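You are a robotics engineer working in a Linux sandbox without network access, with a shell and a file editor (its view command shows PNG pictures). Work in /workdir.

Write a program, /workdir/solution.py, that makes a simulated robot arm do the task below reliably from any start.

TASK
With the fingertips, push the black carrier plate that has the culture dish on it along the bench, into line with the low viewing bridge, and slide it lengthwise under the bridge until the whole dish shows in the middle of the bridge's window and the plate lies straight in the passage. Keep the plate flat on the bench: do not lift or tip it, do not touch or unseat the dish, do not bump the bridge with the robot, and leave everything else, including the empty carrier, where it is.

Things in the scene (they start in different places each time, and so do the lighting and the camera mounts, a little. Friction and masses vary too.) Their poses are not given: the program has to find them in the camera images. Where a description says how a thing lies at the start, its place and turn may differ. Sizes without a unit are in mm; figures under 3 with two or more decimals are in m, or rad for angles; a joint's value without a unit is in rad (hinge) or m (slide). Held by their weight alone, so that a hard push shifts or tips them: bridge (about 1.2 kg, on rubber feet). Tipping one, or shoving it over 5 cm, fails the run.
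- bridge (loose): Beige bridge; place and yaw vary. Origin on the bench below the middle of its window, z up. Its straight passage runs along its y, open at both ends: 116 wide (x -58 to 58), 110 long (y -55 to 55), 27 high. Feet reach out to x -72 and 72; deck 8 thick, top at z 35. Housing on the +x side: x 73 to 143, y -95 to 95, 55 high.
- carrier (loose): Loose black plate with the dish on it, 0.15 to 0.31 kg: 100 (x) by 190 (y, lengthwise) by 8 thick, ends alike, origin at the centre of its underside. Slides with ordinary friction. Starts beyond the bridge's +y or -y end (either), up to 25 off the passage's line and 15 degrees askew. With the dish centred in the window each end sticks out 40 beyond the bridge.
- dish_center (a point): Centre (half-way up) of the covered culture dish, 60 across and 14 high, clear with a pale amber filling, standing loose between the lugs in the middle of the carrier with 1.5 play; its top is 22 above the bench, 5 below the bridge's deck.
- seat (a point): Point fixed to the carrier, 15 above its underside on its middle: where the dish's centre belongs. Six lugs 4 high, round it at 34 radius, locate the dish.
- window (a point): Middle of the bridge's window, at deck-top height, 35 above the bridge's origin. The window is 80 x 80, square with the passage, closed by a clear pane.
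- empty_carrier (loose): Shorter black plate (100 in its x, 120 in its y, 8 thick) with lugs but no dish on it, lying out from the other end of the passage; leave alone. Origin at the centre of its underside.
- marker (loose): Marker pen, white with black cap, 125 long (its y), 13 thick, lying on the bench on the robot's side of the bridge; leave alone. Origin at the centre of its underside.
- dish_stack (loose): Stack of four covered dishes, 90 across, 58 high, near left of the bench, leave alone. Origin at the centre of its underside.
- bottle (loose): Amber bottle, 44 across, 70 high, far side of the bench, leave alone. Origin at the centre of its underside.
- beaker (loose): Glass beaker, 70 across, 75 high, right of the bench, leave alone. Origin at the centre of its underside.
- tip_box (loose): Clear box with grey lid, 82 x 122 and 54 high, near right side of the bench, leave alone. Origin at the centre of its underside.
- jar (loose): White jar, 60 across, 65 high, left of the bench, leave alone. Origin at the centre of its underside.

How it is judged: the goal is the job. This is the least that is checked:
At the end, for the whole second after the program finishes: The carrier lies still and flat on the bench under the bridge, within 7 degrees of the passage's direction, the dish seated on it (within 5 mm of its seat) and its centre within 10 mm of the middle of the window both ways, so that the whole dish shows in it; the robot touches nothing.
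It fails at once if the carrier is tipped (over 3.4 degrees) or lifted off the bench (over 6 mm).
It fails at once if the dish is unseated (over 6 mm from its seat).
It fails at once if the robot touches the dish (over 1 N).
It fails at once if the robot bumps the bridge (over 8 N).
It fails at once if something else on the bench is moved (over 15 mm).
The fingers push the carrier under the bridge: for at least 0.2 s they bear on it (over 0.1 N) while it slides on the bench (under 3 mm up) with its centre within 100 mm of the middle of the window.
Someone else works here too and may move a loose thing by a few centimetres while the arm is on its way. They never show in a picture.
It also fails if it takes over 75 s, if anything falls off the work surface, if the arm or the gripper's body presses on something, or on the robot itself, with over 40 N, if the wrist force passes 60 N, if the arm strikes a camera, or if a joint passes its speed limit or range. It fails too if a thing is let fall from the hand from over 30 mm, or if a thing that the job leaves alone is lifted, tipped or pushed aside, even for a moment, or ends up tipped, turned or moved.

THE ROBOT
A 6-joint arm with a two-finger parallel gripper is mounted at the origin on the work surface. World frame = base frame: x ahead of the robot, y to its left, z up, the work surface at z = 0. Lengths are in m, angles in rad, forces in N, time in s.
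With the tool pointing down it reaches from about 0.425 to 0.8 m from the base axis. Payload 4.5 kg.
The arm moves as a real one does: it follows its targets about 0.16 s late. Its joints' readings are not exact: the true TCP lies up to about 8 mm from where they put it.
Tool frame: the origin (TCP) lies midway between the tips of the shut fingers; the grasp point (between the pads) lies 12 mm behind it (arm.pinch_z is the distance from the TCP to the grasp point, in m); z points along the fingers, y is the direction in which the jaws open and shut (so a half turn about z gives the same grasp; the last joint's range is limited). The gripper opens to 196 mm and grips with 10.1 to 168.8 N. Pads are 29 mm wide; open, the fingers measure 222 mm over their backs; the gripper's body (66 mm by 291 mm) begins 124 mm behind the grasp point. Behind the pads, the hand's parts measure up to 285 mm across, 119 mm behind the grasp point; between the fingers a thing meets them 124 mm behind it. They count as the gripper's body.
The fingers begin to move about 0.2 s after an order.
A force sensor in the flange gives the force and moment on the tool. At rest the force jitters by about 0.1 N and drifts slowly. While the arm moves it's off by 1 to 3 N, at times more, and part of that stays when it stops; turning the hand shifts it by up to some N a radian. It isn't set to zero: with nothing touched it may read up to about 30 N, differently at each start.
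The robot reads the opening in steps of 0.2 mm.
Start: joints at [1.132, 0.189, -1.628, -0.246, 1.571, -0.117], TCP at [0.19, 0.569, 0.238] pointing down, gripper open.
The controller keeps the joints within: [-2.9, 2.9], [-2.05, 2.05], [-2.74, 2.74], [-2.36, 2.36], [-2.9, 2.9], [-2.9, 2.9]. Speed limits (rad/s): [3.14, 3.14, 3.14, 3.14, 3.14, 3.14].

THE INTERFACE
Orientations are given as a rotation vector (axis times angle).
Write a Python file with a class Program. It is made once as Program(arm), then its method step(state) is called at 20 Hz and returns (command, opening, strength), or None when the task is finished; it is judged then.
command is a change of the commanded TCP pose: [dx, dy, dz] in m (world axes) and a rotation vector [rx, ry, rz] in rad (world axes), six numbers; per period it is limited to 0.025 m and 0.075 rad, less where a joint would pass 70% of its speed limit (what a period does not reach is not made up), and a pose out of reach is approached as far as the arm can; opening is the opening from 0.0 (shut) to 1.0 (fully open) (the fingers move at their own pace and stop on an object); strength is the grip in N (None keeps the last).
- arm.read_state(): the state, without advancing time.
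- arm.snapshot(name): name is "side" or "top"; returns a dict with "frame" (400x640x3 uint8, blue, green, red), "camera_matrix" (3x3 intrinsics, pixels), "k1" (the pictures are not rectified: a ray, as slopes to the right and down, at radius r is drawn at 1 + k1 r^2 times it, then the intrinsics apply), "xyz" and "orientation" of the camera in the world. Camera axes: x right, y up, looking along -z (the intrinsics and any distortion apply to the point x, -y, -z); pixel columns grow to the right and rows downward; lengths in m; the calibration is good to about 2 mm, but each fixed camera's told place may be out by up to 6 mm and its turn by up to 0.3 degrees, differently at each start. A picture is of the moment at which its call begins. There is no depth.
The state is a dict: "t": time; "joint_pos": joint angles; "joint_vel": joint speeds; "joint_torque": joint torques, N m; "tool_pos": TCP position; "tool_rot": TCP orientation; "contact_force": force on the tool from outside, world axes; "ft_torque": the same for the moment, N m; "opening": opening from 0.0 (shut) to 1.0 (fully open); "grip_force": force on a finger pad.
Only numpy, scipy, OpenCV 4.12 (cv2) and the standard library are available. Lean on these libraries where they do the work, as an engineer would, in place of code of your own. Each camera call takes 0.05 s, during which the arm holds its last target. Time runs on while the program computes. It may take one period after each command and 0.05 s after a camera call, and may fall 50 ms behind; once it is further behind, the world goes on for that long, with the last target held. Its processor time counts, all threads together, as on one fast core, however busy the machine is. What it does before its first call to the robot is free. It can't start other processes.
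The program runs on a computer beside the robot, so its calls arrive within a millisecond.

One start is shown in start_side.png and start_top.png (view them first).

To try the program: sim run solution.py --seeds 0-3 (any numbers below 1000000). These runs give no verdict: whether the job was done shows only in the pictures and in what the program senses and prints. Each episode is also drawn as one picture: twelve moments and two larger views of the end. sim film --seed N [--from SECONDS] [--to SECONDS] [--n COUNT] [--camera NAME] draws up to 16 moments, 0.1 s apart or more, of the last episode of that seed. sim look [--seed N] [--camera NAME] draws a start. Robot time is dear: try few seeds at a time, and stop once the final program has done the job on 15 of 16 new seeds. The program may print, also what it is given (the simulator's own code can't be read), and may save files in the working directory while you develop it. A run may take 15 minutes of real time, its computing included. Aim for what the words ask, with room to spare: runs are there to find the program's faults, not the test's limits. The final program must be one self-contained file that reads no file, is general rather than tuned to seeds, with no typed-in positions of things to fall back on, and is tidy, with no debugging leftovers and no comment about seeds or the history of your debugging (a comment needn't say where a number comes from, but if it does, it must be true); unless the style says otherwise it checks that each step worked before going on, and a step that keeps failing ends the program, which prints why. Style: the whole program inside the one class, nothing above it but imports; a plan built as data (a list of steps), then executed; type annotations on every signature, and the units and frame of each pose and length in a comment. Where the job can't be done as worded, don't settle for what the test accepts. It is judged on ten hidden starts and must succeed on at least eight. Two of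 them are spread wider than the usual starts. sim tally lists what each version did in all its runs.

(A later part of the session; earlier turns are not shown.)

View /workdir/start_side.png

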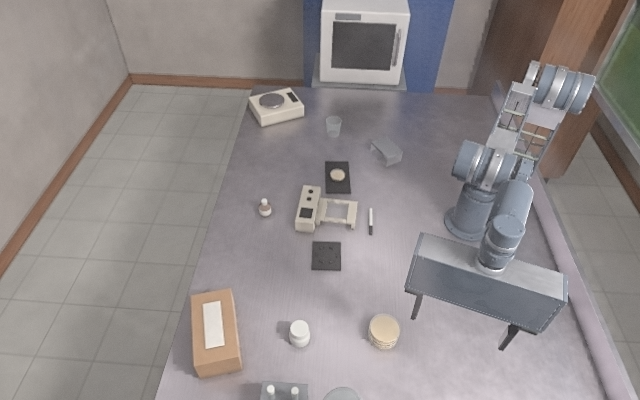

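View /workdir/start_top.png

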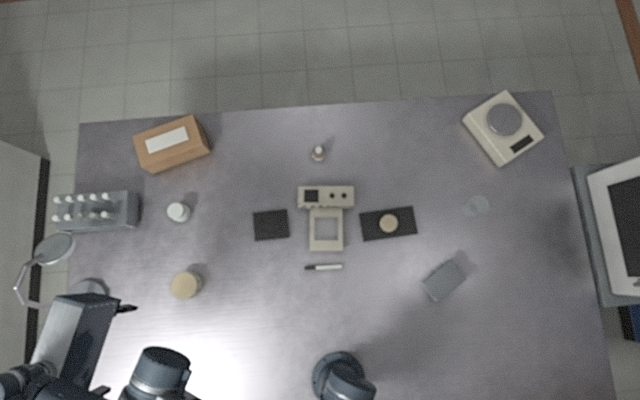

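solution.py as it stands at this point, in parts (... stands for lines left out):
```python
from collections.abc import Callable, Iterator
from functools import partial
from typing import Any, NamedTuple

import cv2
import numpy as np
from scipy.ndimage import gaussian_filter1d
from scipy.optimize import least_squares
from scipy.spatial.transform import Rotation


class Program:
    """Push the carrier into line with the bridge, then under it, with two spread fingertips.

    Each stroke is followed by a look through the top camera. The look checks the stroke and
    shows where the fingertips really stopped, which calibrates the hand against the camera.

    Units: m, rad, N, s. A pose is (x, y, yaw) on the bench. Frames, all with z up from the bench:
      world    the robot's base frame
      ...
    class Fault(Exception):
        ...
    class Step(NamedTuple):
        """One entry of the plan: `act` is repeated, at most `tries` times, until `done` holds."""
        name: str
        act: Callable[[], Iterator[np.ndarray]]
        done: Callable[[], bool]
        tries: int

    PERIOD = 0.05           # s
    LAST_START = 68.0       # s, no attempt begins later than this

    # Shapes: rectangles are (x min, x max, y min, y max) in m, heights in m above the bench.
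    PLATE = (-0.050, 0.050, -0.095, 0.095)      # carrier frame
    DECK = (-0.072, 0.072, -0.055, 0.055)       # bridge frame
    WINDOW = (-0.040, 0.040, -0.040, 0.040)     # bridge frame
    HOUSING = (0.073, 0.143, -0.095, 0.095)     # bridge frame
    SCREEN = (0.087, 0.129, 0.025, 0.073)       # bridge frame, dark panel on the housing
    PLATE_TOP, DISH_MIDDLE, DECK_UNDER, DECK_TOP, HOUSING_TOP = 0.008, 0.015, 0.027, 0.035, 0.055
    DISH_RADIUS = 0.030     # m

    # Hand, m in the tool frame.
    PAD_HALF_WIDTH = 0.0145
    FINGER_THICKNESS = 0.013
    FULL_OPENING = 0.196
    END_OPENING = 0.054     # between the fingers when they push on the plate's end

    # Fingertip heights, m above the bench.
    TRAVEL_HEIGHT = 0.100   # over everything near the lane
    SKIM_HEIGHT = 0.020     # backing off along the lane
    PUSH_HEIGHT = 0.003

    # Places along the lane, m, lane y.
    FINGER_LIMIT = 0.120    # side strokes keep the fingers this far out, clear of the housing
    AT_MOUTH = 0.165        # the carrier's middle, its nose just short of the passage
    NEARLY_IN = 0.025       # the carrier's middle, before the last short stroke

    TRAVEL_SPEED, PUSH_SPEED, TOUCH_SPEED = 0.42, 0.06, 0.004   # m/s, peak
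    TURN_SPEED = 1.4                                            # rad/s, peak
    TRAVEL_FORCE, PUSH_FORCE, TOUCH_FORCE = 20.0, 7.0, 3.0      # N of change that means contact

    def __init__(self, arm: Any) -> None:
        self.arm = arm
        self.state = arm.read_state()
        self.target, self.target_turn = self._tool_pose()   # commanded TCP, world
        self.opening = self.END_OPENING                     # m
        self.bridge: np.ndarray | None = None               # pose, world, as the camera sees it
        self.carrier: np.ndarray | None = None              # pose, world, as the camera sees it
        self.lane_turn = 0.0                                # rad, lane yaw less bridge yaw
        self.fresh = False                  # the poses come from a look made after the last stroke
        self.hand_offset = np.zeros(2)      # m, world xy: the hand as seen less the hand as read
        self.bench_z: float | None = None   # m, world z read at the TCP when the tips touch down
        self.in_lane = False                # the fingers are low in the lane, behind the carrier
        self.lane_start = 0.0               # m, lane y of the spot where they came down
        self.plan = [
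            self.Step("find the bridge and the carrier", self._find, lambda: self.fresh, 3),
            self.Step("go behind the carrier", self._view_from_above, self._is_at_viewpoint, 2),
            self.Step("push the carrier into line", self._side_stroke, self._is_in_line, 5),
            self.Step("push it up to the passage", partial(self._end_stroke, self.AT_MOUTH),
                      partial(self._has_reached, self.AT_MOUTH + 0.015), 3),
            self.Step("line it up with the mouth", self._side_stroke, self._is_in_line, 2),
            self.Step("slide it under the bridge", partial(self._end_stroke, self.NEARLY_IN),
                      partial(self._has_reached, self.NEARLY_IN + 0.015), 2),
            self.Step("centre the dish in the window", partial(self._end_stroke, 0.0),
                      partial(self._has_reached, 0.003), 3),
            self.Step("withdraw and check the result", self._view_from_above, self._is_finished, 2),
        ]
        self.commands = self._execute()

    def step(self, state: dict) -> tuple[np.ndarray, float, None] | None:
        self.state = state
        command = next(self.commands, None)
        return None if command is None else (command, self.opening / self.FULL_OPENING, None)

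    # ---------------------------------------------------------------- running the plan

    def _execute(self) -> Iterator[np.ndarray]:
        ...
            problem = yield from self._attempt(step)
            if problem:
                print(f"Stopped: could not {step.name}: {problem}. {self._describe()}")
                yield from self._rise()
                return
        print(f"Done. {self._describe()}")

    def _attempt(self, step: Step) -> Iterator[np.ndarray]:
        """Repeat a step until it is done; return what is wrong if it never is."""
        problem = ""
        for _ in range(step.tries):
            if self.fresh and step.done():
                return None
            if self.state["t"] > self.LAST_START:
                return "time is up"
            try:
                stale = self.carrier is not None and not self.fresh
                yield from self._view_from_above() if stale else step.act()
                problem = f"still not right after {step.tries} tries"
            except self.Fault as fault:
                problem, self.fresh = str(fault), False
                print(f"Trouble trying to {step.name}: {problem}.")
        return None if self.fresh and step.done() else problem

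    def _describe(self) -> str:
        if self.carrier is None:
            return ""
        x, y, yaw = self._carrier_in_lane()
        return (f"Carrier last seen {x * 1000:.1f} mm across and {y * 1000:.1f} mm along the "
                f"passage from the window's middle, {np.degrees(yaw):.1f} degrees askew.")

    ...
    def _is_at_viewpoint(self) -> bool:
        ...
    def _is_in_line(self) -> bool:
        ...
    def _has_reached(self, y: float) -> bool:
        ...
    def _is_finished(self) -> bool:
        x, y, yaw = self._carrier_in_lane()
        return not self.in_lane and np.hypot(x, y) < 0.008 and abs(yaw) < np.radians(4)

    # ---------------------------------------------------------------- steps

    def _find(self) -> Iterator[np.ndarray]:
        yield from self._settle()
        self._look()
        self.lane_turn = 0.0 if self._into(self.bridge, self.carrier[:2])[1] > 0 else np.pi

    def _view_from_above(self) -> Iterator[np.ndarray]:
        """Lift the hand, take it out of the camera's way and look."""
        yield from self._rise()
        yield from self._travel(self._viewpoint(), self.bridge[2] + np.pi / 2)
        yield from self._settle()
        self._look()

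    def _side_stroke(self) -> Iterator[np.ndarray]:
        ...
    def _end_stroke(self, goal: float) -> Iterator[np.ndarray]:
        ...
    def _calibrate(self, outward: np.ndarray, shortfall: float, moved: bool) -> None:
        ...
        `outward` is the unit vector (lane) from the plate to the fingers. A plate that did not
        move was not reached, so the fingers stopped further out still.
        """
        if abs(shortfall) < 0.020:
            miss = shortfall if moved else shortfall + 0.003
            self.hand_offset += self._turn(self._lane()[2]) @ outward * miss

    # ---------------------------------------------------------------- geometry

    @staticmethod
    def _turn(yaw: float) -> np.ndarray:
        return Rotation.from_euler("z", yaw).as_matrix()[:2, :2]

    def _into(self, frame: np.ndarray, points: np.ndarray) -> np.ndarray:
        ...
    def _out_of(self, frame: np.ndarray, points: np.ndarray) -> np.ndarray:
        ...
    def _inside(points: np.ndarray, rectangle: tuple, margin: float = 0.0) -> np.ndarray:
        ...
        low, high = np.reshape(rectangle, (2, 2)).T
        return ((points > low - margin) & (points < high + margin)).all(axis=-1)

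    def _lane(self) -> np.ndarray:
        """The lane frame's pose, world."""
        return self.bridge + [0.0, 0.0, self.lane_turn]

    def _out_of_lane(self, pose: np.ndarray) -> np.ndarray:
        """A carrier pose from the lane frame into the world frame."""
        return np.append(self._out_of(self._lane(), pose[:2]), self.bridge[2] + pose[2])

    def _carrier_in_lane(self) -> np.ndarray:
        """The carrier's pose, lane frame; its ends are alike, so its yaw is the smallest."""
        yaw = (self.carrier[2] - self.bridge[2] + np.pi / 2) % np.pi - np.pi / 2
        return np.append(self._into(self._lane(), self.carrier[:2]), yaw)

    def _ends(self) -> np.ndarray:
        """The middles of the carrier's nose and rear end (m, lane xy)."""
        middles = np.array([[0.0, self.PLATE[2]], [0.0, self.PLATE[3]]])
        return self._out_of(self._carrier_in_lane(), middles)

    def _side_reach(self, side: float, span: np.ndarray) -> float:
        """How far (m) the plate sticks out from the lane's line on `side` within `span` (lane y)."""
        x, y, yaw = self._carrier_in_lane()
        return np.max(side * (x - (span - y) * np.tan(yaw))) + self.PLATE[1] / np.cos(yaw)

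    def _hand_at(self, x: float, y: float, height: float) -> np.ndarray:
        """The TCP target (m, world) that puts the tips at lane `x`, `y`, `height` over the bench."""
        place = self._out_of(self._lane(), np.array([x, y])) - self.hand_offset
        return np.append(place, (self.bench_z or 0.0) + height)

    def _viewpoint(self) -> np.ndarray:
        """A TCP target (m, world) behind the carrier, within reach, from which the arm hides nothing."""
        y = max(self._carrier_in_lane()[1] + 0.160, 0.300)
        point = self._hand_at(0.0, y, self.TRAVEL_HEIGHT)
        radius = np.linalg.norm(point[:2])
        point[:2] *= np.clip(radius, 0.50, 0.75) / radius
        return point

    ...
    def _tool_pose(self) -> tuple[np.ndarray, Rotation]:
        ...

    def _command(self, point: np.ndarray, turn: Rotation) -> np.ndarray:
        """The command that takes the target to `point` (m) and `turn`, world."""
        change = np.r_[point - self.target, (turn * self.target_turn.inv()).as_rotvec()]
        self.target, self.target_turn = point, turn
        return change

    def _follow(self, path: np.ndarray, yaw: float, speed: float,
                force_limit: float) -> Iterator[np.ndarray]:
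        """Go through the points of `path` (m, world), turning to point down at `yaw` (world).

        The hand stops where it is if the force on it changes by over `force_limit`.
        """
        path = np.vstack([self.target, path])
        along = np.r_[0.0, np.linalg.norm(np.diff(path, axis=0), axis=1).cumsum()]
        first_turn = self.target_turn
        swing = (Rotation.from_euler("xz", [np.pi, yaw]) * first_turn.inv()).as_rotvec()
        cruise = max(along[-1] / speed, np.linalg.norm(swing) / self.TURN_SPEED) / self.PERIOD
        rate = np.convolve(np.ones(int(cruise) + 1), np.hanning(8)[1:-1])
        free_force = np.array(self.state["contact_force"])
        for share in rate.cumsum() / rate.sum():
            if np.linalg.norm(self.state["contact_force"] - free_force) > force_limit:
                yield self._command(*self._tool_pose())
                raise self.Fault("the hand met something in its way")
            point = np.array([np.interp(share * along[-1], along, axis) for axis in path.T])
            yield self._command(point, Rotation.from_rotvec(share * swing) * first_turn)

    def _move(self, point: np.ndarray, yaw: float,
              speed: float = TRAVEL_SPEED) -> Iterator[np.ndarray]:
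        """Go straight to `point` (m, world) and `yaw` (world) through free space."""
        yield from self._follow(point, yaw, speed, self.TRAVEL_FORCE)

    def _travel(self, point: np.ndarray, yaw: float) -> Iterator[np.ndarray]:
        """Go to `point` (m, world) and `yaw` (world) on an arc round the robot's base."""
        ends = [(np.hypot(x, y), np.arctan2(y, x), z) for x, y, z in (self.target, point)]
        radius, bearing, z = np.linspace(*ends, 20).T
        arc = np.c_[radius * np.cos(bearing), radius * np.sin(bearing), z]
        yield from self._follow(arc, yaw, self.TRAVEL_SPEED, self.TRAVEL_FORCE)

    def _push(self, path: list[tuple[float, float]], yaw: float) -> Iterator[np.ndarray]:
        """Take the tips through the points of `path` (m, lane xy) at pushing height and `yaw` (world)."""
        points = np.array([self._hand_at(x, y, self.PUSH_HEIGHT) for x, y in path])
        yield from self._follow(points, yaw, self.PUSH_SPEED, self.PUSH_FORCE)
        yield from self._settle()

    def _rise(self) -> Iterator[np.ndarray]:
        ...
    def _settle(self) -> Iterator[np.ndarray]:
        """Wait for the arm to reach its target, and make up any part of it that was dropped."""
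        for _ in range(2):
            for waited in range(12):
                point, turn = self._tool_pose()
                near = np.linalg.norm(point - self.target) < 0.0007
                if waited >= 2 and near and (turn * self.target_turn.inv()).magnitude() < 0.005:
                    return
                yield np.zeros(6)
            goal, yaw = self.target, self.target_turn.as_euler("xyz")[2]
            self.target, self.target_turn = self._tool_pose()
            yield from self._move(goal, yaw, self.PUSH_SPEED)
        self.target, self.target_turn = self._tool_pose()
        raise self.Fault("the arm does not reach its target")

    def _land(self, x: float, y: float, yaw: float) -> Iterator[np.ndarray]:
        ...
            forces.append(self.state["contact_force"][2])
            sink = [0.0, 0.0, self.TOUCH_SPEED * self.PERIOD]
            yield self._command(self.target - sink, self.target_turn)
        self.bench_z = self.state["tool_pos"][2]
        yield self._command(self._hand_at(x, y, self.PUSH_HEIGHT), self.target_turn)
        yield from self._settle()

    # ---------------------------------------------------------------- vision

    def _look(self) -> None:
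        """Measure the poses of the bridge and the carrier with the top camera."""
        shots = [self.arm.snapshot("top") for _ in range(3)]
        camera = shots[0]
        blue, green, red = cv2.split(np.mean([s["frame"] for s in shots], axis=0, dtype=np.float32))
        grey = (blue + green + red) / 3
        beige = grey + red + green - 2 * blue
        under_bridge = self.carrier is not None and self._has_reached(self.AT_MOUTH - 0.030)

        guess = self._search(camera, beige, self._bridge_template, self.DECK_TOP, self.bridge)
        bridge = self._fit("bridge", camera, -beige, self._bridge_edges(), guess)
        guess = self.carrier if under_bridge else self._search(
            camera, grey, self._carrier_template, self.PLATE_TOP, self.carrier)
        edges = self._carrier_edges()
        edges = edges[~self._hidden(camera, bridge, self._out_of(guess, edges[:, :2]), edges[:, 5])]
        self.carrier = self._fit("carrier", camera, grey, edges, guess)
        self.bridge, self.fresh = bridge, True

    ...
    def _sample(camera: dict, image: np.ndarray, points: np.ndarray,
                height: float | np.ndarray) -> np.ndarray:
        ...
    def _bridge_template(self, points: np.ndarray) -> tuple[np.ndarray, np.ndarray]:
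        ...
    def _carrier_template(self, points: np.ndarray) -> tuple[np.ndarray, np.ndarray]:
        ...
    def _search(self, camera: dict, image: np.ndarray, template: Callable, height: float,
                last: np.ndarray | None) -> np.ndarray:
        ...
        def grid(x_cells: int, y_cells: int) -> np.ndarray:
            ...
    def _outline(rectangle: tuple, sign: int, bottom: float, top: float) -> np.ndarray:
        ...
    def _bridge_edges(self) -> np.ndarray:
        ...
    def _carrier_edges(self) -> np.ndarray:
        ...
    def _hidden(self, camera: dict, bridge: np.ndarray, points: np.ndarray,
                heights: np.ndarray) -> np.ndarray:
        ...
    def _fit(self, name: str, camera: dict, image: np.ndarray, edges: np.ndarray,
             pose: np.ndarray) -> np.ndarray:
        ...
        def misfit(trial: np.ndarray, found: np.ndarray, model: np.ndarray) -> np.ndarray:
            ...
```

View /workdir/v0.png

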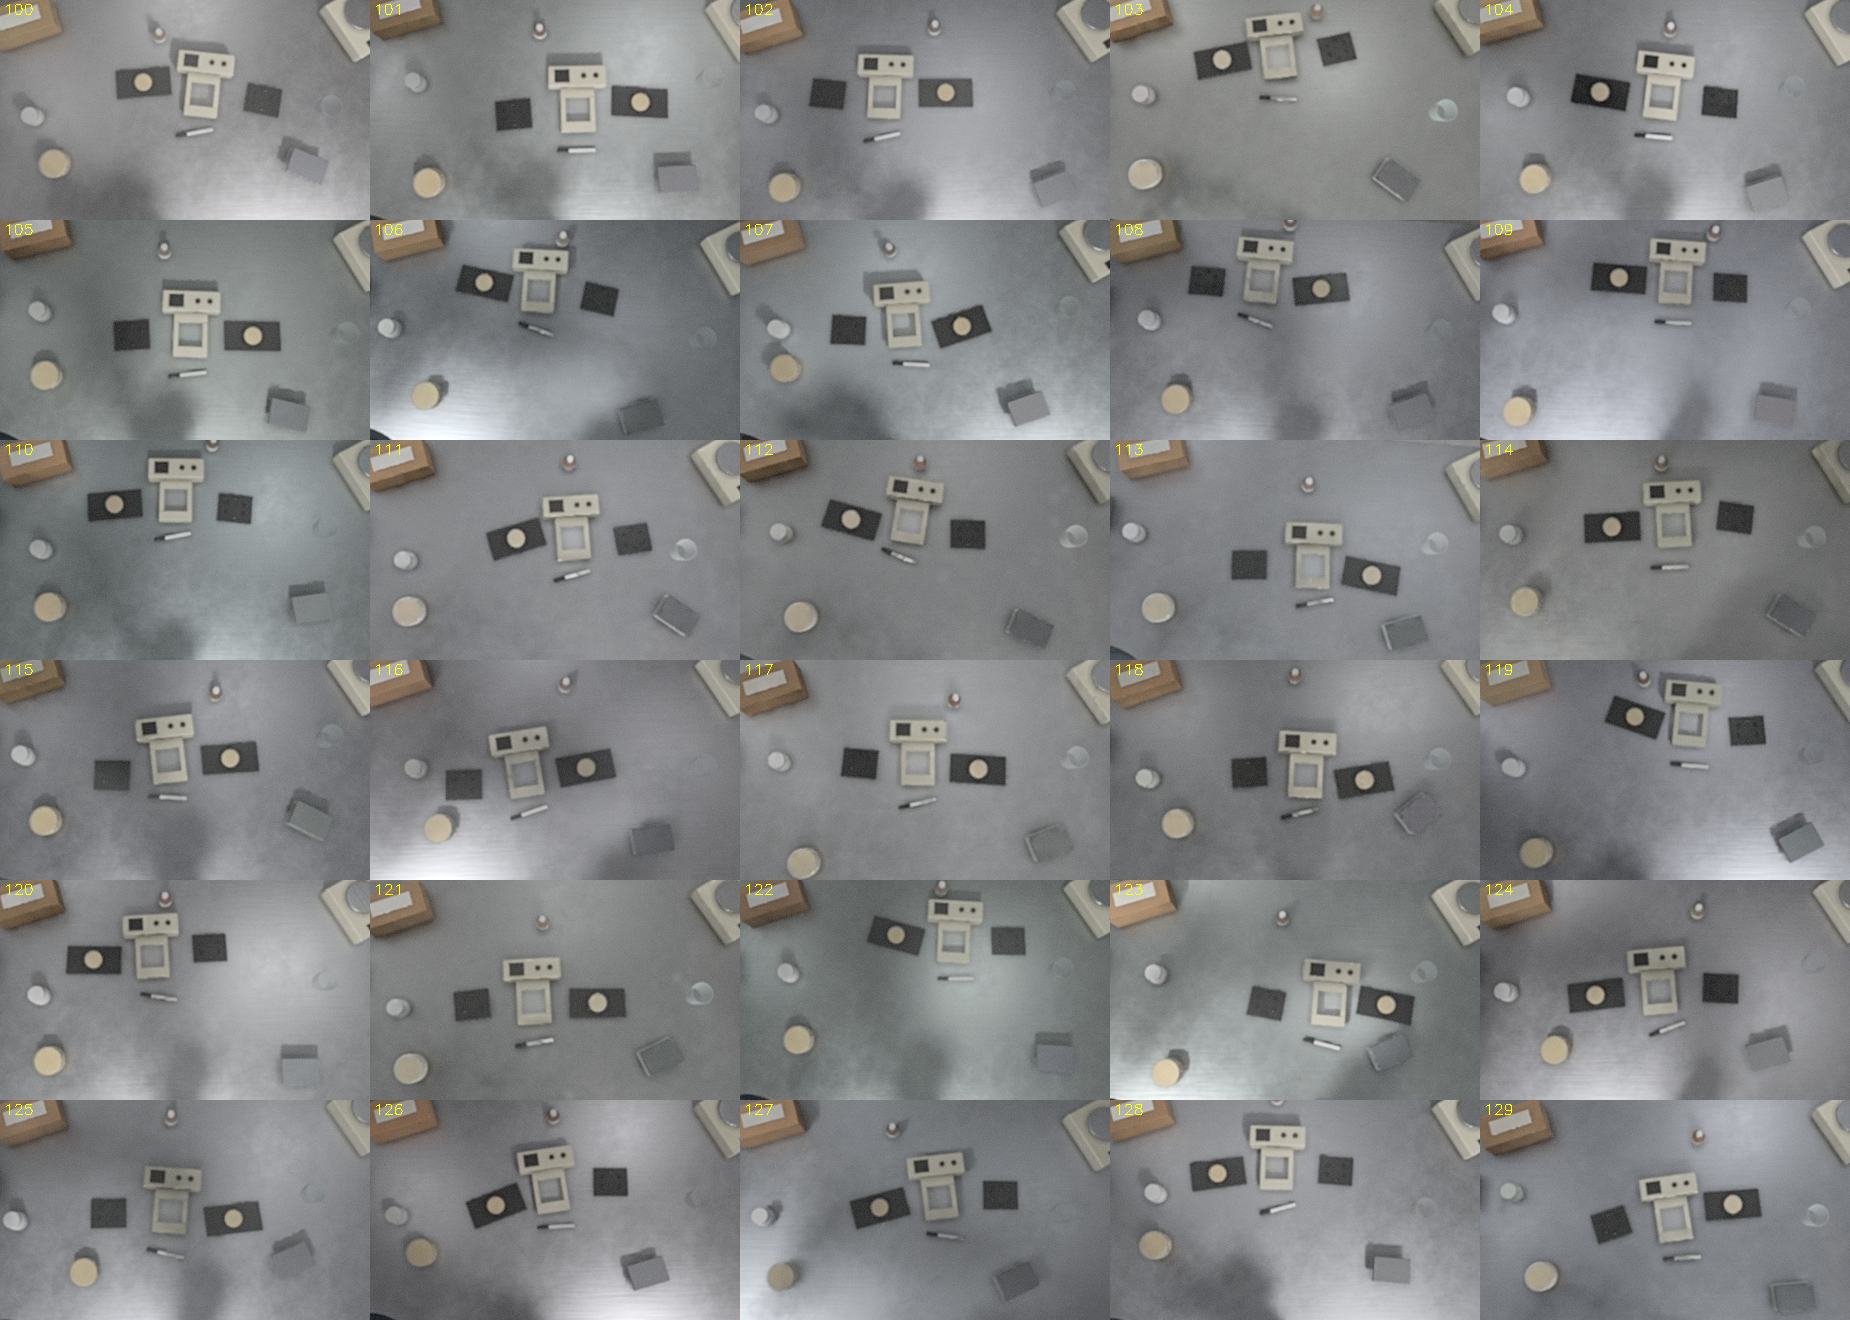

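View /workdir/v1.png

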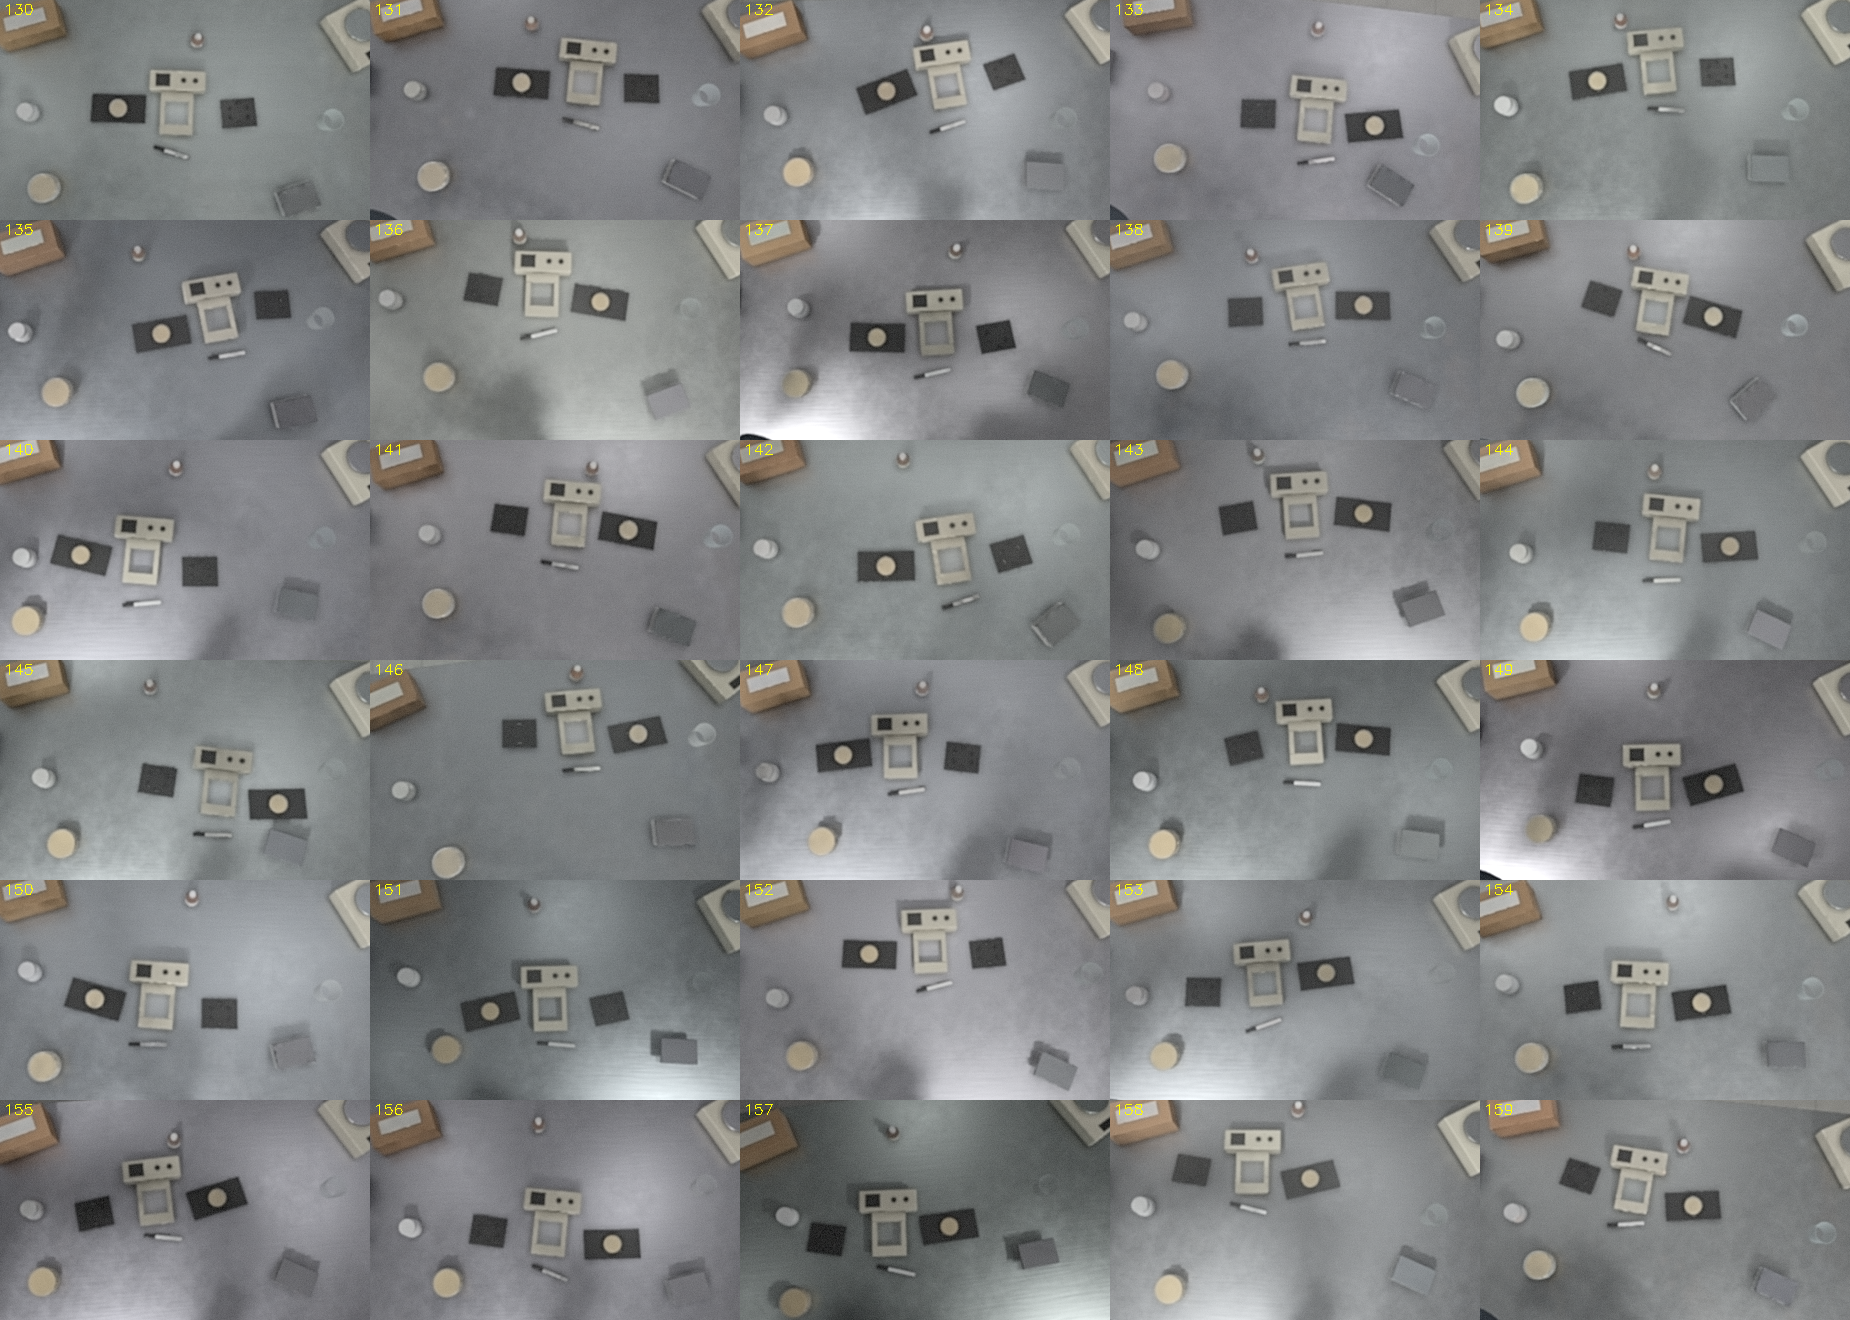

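```bash
cd /workdir; for s in 145 123 133 140 119 118; do f=$(sim look --seed $s --camera side | sed 's/picture: //'); mv $f looks/side_$s.png; done; python3 -c "
import cv2,numpy as np
C={145:(430,268),123:(430,255),133:(430,255),140:(215,225),119:(305,160),118:(415,245)}
I=[cv2.resize(cv2.imread(f'looks/top_{s}.png')[y-50:y+50,x-60:x+60],None,fx=5,fy=5,interpolation=cv2.INTER_CUBIC) for s,(x,y) in C.items()]
J=[cv2.resize(cv2.imread(f'looks/side_{s}.png')[110:360,200:500],None,fx=2,fy=2,interpolation=cv2.INTER_CUBIC) for s in C]
cv2.imwrite('v.png',np.vstack([np.hstack(I[:3]),np.hstack(J[:3]),np.hstack(I[3:]),np.hstack(J[3:])]))"
```

View /workdir/v.png

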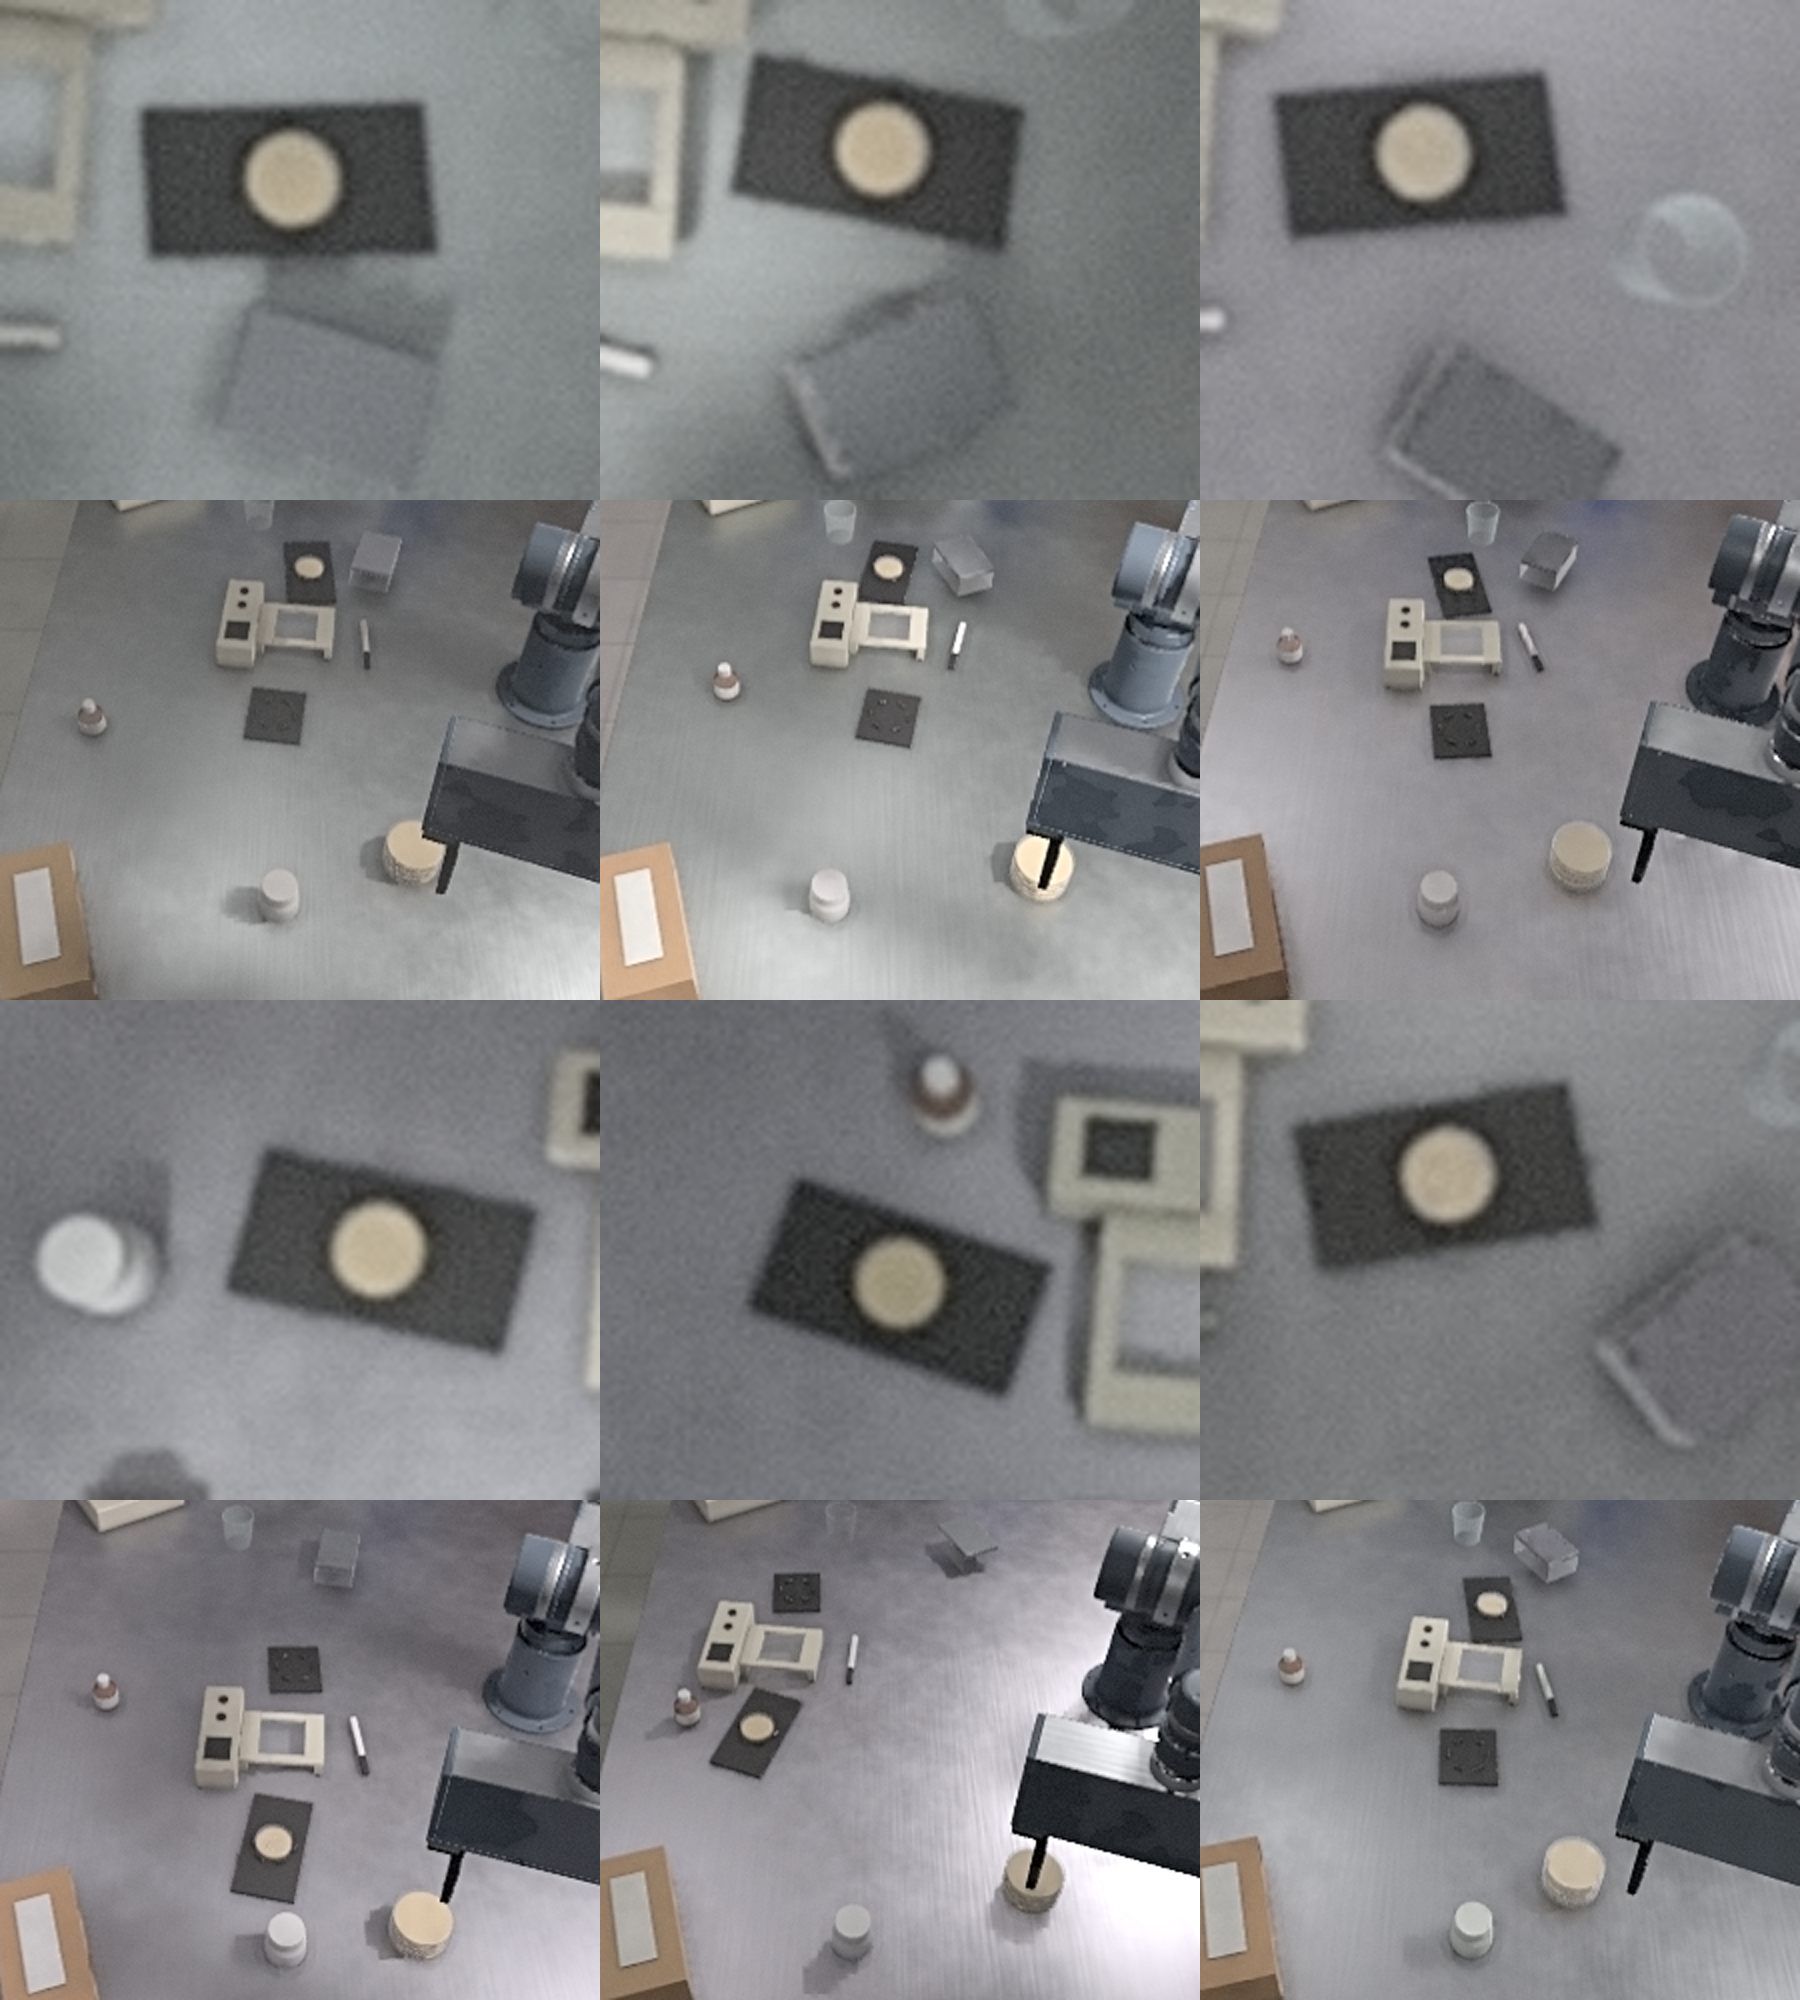

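```bash
cd /workdir; cp solution.py v1.py; cat > edit.py <<'E'
s=open('solution.py').read()
def between(a,b,new):
    global s
    i=s.index(a);j=s.index(b,i);s=s[:i]+new+s[j:]
def rep(a,b):
    global s
    assert s.count(a)==1,a
    s=s.replace(a,b)
between('    """Push the carrier into line','    Units: m','''    """Push the carrier into line with the bridge, then under it, with the fingertips.

    Side strokes: the fingers come down astride one end of the plate, thin side outward so that
    they need little room, and one of them pushes that end onto the passage's line. The jaws never
    close on the plate. End strokes: both fingertips push on the rear end.
    Each stroke is followed by a look through the top camera. The look checks the stroke and
    shows where the fingertips really stopped, which calibrates the hand against the camera.

''')
rep("LAST_START = 68.0 ","LAST_START = 64.0 ")
between('    DISH_RADIUS = 0.030','    def step(','''    DISH_RADIUS = 0.030     # m
    FRICTION_RADIUS = 0.085     # m: pushed at d from its middle, the plate pivots r^2 / d beyond it

    # Hand, m in the tool frame.
    PAD_HALF_WIDTH = 0.0145
    FINGER_THICKNESS = 0.013
    FULL_OPENING = 0.196
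    END_OPENING = 0.054     # between the fingers in an end stroke
    PLAY = 0.003            # between each finger and the plate, centred, in a side stroke
    CLEARANCE = 0.008       # between a finger and the plate on the way down or up, once calibrated

    # Fingertip heights, m above the bench.
    TRAVEL_HEIGHT = 0.100   # over everything near the lane
    FEEL_HEIGHT = 0.011     # where the slow descent begins, above the plate's top
    PUSH_HEIGHT = 0.003

    # Places along the lane, m, lane y.
    FINGER_LIMIT = 0.112    # side strokes keep the fingers this far out, clear of the housing
    AT_MOUTH = 0.165        # the carrier's middle, its nose just short of the passage
    ENTERED = 0.135         # the carrier's middle, its nose inside the passage

    TRAVEL_SPEED, PUSH_SPEED, TOUCH_SPEED = 0.42, 0.06, 0.006   # m/s, peak
    TURN_SPEED = 1.4                                            # rad/s, peak
    TRAVEL_FORCE, PUSH_FORCE, TOUCH_FORCE = 20.0, 9.0, 3.0      # N of change that means contact
    GRIP_FORCE = 10.1                                           # N, the gripper's least

    def __init__(self, arm: Any) -> None:
        self.arm = arm
        self.state = arm.read_state()
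        self.target, self.target_turn = self._tool_pose()   # commanded TCP (m, rotation), world
        self.opening = self.END_OPENING                     # m
        self.bridge: np.ndarray | None = None               # pose, world, as the camera sees it
        self.carrier: np.ndarray | None = None              # pose, world, as the camera sees it
        self.lane_turn = 0.0                # rad, lane yaw less bridge yaw
        self.fresh = False                  # the poses come from a look made after the last stroke
        self.bench_z: float | None = None   # m, world z read at the TCP when the tips touch down
        self.hand_offset = np.zeros(2)      # m, lane xy: the hand as seen less the hand as read
        self.calibrated = [False, False]    # whether that offset has been measured, lane x and y
        self.gaps = [0.012, 0.010]          # m from finger to plate on landing, lane x and y
        self.plan = [
            self.Step("find the bridge and the carrier", self._find, lambda: self.fresh, 3),
            self.Step("go behind the carrier", self._view, self._is_at_viewpoint, 2),
            self.Step("push the carrier into line", self._side_stroke, self._is_in_line, 6),
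            self.Step("push it up to the passage", partial(self._advance, self.AT_MOUTH),
                      partial(self._has_reached, self.AT_MOUTH + 0.012), 3),
            self.Step("slide it under the bridge", partial(self._advance, 0.0),
                      partial(self._has_reached, 0.003), 5),
            self.Step("see the dish centred and the plate straight", self._view, self._is_finished, 2),
        ]
        self.commands = self._execute()

''')
between('    def step(','    # ------','''    def step(self, state: dict) -> tuple[np.ndarray, float, float] | None:
        self.state = state
        command = next(self.commands, None)
        if command is None:
            return None
        return command, self.opening / self.FULL_OPENING, self.GRIP_FORCE

''')
between('    def _attempt(','    def _describe','''    def _attempt(self, step: Step) -> Generator[np.ndarray, None, str | None]:
        """Repeat a step until it is done; return what is wrong if it never is."""
        problem = None
        for _ in range(step.tries):
            try:
                if self.carrier is not None and not self.fresh:
                    yield from self._view()
                if not step.done():
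                    if self.state["t"] > self.LAST_START:
                        return "time is up"
                    yield from step.act()
                if step.done():
                    return None
                problem = f"still not right after {step.tries} tries"
            except self.Fault as fault:
                problem, self.fresh = str(fault), False
                print(f"Trouble trying to {step.name}: {problem}.")
        return problem

''')
rep("import Callable, Iterator","import Callable, Generator, Iterator")
rep("return not self.in_lane and np.hypot","return np.hypot")
between('    def _view_from_above','    # ---------------------------------------------------------------- geometry','''    def _view(self) -> Iterator[np.ndarray]:
        """Lift the hand, take it out of the camera's way and look."""
        yield from self._rise()
        yield from self._travel(self._viewpoint(), self._hand_yaw(0.0))
        yield from self._settle()
        self._look()

    def _advance(self, goal: float) -> Iterator[np.ndarray]:
        """One stroke towards `goal` (m, lane y of the carrier's middle); it enters only in line."""
        if not self._has_reached(self.ENTERED) and not self._is_in_line():
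            yield from self._side_stroke()
        elif self.calibrated[1]:
            yield from self._end_stroke(goal)
        else:   # an overshoot cannot be undone, so leave room for the hand's unknown offset
            yield from self._end_stroke(max(goal, 0.025))

    def _side_stroke(self) -> Iterator[np.ndarray]:
        """Push the end that is further off the lane's line onto it."""
        before = self._carrier_in_lane()
        errors = self._ends()[:, 0]
        rear = abs(errors[1]) > abs(errors[0])
        end, error = (self.PLATE[3], errors[1]) if rear else (self.PLATE[2], errors[0])
        # Where the fingers stand (m, carrier y): near that end, but clear of the housing.
        half_span = self.PLATE[1] + self.gaps[0] + self.FINGER_THICKNESS
        nearest = self.FINGER_LIMIT + self.PAD_HALF_WIDTH + half_span * abs(np.sin(before[2]))
        station = max(0.75 * end, nearest - before[1])
        # The plate's expected pose (lane) after pivoting, and the TCP's path (m, lane xy).
        lever = station / self.FRICTION_RADIUS ** 2
        shift = -error / max(1 + lever * end, 1.0)
        after = before + [shift, 0.0, -lever * shift]
        start = self._out_of(before, np.array([0.0, station]))
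        stop = self._out_of(after, np.array([-np.sign(error) * self.PLAY, station]))

        self.opening = 2 * (self.PLATE[1] + self.gaps[0])
        yield from self._land(start, before[2], 0)
        yield from self._set_jaws(2 * (self.PLATE[1] + self.PLAY))
        yield from self._push([stop], after[2])
        yield from self._set_jaws(2 * (self.PLATE[1] + self.CLEARANCE))
        yield from self._view()

        x = self._out_of(self._carrier_in_lane(), np.array([0.0, station]))[0]
        moved = abs(x - start[0]) > 0.0015
        self._calibrate(0, x - stop[0] + moved * np.sign(x - start[0]) * self.PLAY, moved)

    def _end_stroke(self, goal: float) -> Iterator[np.ndarray]:
        """Push on the rear end until the carrier's middle is at `goal` (m, lane y).

        The plate squares up to the two fingertips and follows them, so a gentle slant at the
        start of the stroke takes out what is left of its sideways error.
        """
        before = self._carrier_in_lane()
        behind = self.PLATE[3] + self.PAD_HALF_WIDTH    # m from the carrier's middle to the TCP
        # The TCP's path, m, lane xy.
        contact = self._out_of(before, np.array([0.0, behind]))
        slant = min(max(abs(contact[0]) / 0.15, 0.020), contact[1] - goal - behind)
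        straight = contact - [np.clip(contact[0], -0.15 * slant, 0.15 * slant), slant]
        stop = np.array([straight[0], goal + behind])

        self.opening = self.END_OPENING
        yield from self._land(contact + [0.0, self.gaps[1]], 0.0, 1)
        try:
            yield from self._push([contact, straight, stop], 0.0)
        finally:    # under the bridge, the next look needs to know roughly where the plate is
            x, y = self._into(self._lane(), self.state["tool_pos"][:2]) + self.hand_offset
            middle = self._out_of(self._lane(), np.array([x, y - behind]))
            self.carrier = np.append(middle, self.bridge[2])
        yield from self._move(self._hand_at(stop + [0.0, self.CLEARANCE], self.PUSH_HEIGHT))
        yield from self._view()

        y = self._carrier_in_lane()[1]
        self._calibrate(1, y - goal, before[1] - y > 0.0015)

    def _calibrate(self, axis: int, miss: float, moved: bool) -> None:
        """Correct the hand's offset by how far (m, along a lane axis) a stroke missed its aim.

        After too large a miss the fingers probably rode over the plate: land further from it.
        """
        if abs(miss) < (0.020 if moved else 0.010):
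            self.hand_offset[axis] += miss
            self.calibrated[axis], self.gaps[axis] = True, self.CLEARANCE
        else:
            self.gaps[axis] += 0.006

''')
between('    def _out_of_lane','    def _carrier_in_lane','')
between('    def _side_reach','    def _viewpoint','''    def _hand_at(self, place: np.ndarray, height: float) -> np.ndarray:
        """The TCP target (m, world) that puts the tips at `place` (m, lane xy) and `height` (m)."""
        xy = self._out_of(self._lane(), place - self.hand_offset)
        return np.append(xy, (self.bench_z or 0.0) + height)

    def _hand_yaw(self, askew: float) -> float:
        """The hand's yaw (world) with its jaws across a plate at yaw `askew` (lane)."""
        return self.bridge[2] + askew + np.pi / 2

''')
rep("self._hand_at(0.0, y, self.TRAVEL_HEIGHT)","self._hand_at(np.array([0.0, y]), self.TRAVEL_HEIGHT)")
between('    def _follow(','        path = np.vstack','''    def _follow(self, path: np.ndarray, yaw: float, speed: float,
                force_limit: float) -> Iterator[np.ndarray]:
        """Go through the points of `path` (m, world), turning to point down at `yaw` (world).

        The hand backs off a little if the force on it changes by over `force_limit` (N).
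        """
''')
rep('''                yield self._command(*self._tool_pose())
''','''                point, turn = self._tool_pose()
                lead = self.target - point
                yield self._command(point - 0.005 * lead / max(np.linalg.norm(lead), 0.001), turn)
                yield from [np.zeros(6)] * 5
''')
between('    def _move(','    def _travel','''    def _move(self, point: np.ndarray, speed: float = TRAVEL_SPEED,
              force_limit: float = TRAVEL_FORCE) -> Iterator[np.ndarray]:
        """Go straight to `point` (m, world) without turning."""
        yield from self._follow(point, self.target_turn.as_euler("xyz")[2], speed, force_limit)

''')
between('    def _push(','    # ---------------------------------------------------------------- vision','''    def _push(self, path: list[np.ndarray], askew: float) -> Iterator[np.ndarray]:
        """Take the tips along `path` (m, lane xy) at pushing height, turning to `askew` (lane)."""
        points = np.array([self._hand_at(place, self.PUSH_HEIGHT) for place in path])
        yield from self._follow(points, self._hand_yaw(askew), self.PUSH_SPEED, self.PUSH_FORCE)
        yield from self._settle()

    def _rise(self) -> Iterator[np.ndarray]:
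        """Go straight up to travelling height, if below it."""
        climb = (self.bench_z or 0.0) + self.TRAVEL_HEIGHT - self.target[2]
        if climb > 0.010:
            yield from self._move(self.target + [0.0, 0.0, climb], 0.3, np.inf)

    def _settle(self) -> Iterator[np.ndarray]:
        """Wait for the arm to reach its target, and make up any part of it that was dropped."""
        goal, yaw = self.target, self.target_turn.as_euler("xyz")[2]
        for retry in (True, False):
            for waited in range(14):
                point, turn = self._tool_pose()
                near = np.linalg.norm(point - goal) < 0.0007
                if waited >= 2 and near and (turn * self.target_turn.inv()).magnitude() < 0.005:
                    return
                yield np.zeros(6)
            self.target, self.target_turn = self._tool_pose()
            if retry:
                yield from self._follow(goal, yaw, self.PUSH_SPEED, self.PUSH_FORCE)
        raise self.Fault("the arm does not reach its target")

    def _set_jaws(self, opening: float) -> Iterator[np.ndarray]:
        """Order an opening (m) and wait for it."""
        self.opening = opening
        for _ in range(50):
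            if abs(self.state["opening"] * self.FULL_OPENING - opening) < 0.001:
                return
            yield np.zeros(6)
        raise self.Fault("the fingers do not reach their opening")

    def _land(self, place: np.ndarray, askew: float, axis: int) -> Iterator[np.ndarray]:
        """Come down at `place` (m, lane xy) and `askew` (lane), feel for the bench, lift just off it.

        If the tips meet the plate instead, the landing gap along that lane `axis` is widened.
        """
        self.fresh = False
        yield from self._travel(self._hand_at(place, self.TRAVEL_HEIGHT), self._hand_yaw(askew))
        yield from self._set_jaws(self.opening)
        yield from self._move(self._hand_at(place, self.FEEL_HEIGHT + 0.010), 0.25)
        yield from self._move(self._hand_at(place, self.FEEL_HEIGHT), self.PUSH_SPEED)
        yield from self._settle()
        lowest = self._hand_at(place, -0.016)[2]
        sink = np.array([0.0, 0.0, self.TOUCH_SPEED * self.PERIOD])
        forces = [self.state["contact_force"][2]]
        while self.state["contact_force"][2] - np.median(forces[-8:]) < self.TOUCH_FORCE:
            if self.target[2] < lowest:
                raise self.Fault("the fingertips do not find the bench")
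            forces.append(self.state["contact_force"][2])
            yield self._command(self.target - sink, self.target_turn)
        touch_z = self.state["tool_pos"][2]
        yield self._command(np.append(self.target[:2], touch_z + self.PUSH_HEIGHT), self.target_turn)
        if self.bench_z is not None and touch_z > self.bench_z + 0.6 * self.PLATE_TOP:
            self.gaps[axis] += 0.006
            raise self.Fault("the fingertips came down on the plate")
        self.bench_z = touch_z
        yield from self._settle()

''')
rep("self._has_reached(self.AT_MOUTH - 0.030)","self._has_reached(self.ENTERED)")
open('solution.py','w').write(s)
E
python3 edit.py; sed -i "s/s.tag=str(len(os.listdir('data')))/s.tag=str(int(abs(arm.read_state()['contact_force'][0])*1e4))/" mkdev.sh; sed -i 's/^Base=Program/np.set_printoptions(suppress=True)\nBase=Program/' mkdev.sh; ./mkdev.sh; sim run dev.py --seeds 21; sim run dev.py --seeds 123
```

```text
seed 21: ran (38.42 s, 0.82 s of it while the program computed)
  peaks (forces smoothed over 0.04 s; joint_speed as a share of its limit): {'wrist_N': 14.18, 'joint_speed': 0.23}
  printed:
    tag 46975
    0.1 look b [659.5 -45.2  -7.1] c [  6.4 215.7 -11. ] ends [-11.7  24.6]
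    2.9 look b [659.5 -45.2  -7.1] c [  7.1 215.9 -11.2] ends [-11.3  25.6]
    8.8 land [0.716 0.236] z -7.0 peak 11.4
       push maxF 2.8
    11.8 look b [659.5 -45.2  -7.1] c [  1.2 212.7  -4.1] ends [-5.5  7.9]
       cal 0 7.7 True [7.7 0. ]
    16.3 land [0.693 0.237] z -6.7 peak 12.8
       push maxF 1.8
    19.1 look b [659.6 -45.2  -7.1] c [ -1.7 212.4  -1.2] ends [-3.6  0.2]
       cal 0 0.5 True [8.2 0. ]
    23.8 land [0.693 0.285] z -7.1 peak 11.5
       push maxF 2.0
    26.9 look b [659.5 -45.2  -7.1] c [  0.5 175.7   0.1] ends [0.8 0.3]
       cal 1 10.7 True [ 8.2 10.7]
    31.4 land [0.687 0.236] z -6.8 peak 12.2
       push maxF 3.2
    37.0 look b [659.2 -45.   -7.2] c [ 1.2 -1.8  0.6] ends [2.2 0.2]
       cal 1 -1.8 True [8.2 8.8]
    Done. Carrier last seen 1.2 mm across and -1.8 mm along the passage from the window's middle, 0.6 degrees askew.
seed 21 drawn, picture: /workdir/pics/film_15_21.png
1 run
seed 123: ran (48.26 s, 0.81 s of it while the program computed)
  peaks (forces smoothed over 0.04 s; joint_speed as a share of its limit): {'wrist_N': 23.69, 'joint_speed': 0.31}
  printed:
    tag 120272
    0.1 look b [ 458.  -134.1   -4.8] c [  15.  -197.5   -7.2] ends [ 3.  26.9]
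    4.6 look b [ 458.1 -134.1   -4.7] c [-14.9 197.7  -7.3] ends [-26.9  -2.9]
    10.1 land [ 0.469 -0.272] z -4.5 peak 17.1
       push maxF 1.8
    13.7 look b [ 458.1 -134.2   -4.7] c [ -8.4 202.   -0.5] ends [-9.1 -7.6]
       cal 0 -8.8 True [-8.8  0. ]
    18.5 land [ 0.447 -0.265] z -4.3 peak 24.3
       push maxF 1.8
    21.8 look b [ 458.  -134.1   -4.8] c [ -4.5 203.3   3.1] ends [ 0.6 -9.6]
       cal 0 0.2 True [-8.6  0. ]
    26.5 land [ 0.435 -0.408] z -5.1 peak 14.7
       push maxF 1.7
    29.5 look b [ 458.1 -134.2   -4.8] c [  0.4 202.4  -0.9] ends [-1.1  1.8]
       cal 0 1.4 True [-7.2  0. ]
    34.2 land [ 0.422 -0.454] z -5.6 peak 13.5
       push maxF 2.1
    37.0 look b [ 458.1 -134.2   -4.7] c [ -0.2 159.9   0.5] ends [ 0.6 -1. ]
       cal 1 -5.1 True [-7.2 -5.1]
    41.5 land [ 0.429 -0.415] z -5.4 peak 18.5
       push maxF 2.7
    46.8 look b [ 457.7 -133.3   -5. ] c [0.8 1.4 0.7] ends [ 2.  -0.5]
       cal 1 1.4 True [-7.2 -3.7]
    Done. Carrier last seen 0.8 mm across and 1.4 mm along the passage from the window's middle, 0.7 degrees askew.
seed 123 drawn, picture: /workdir/pics/film_16_123.png
1 run
```

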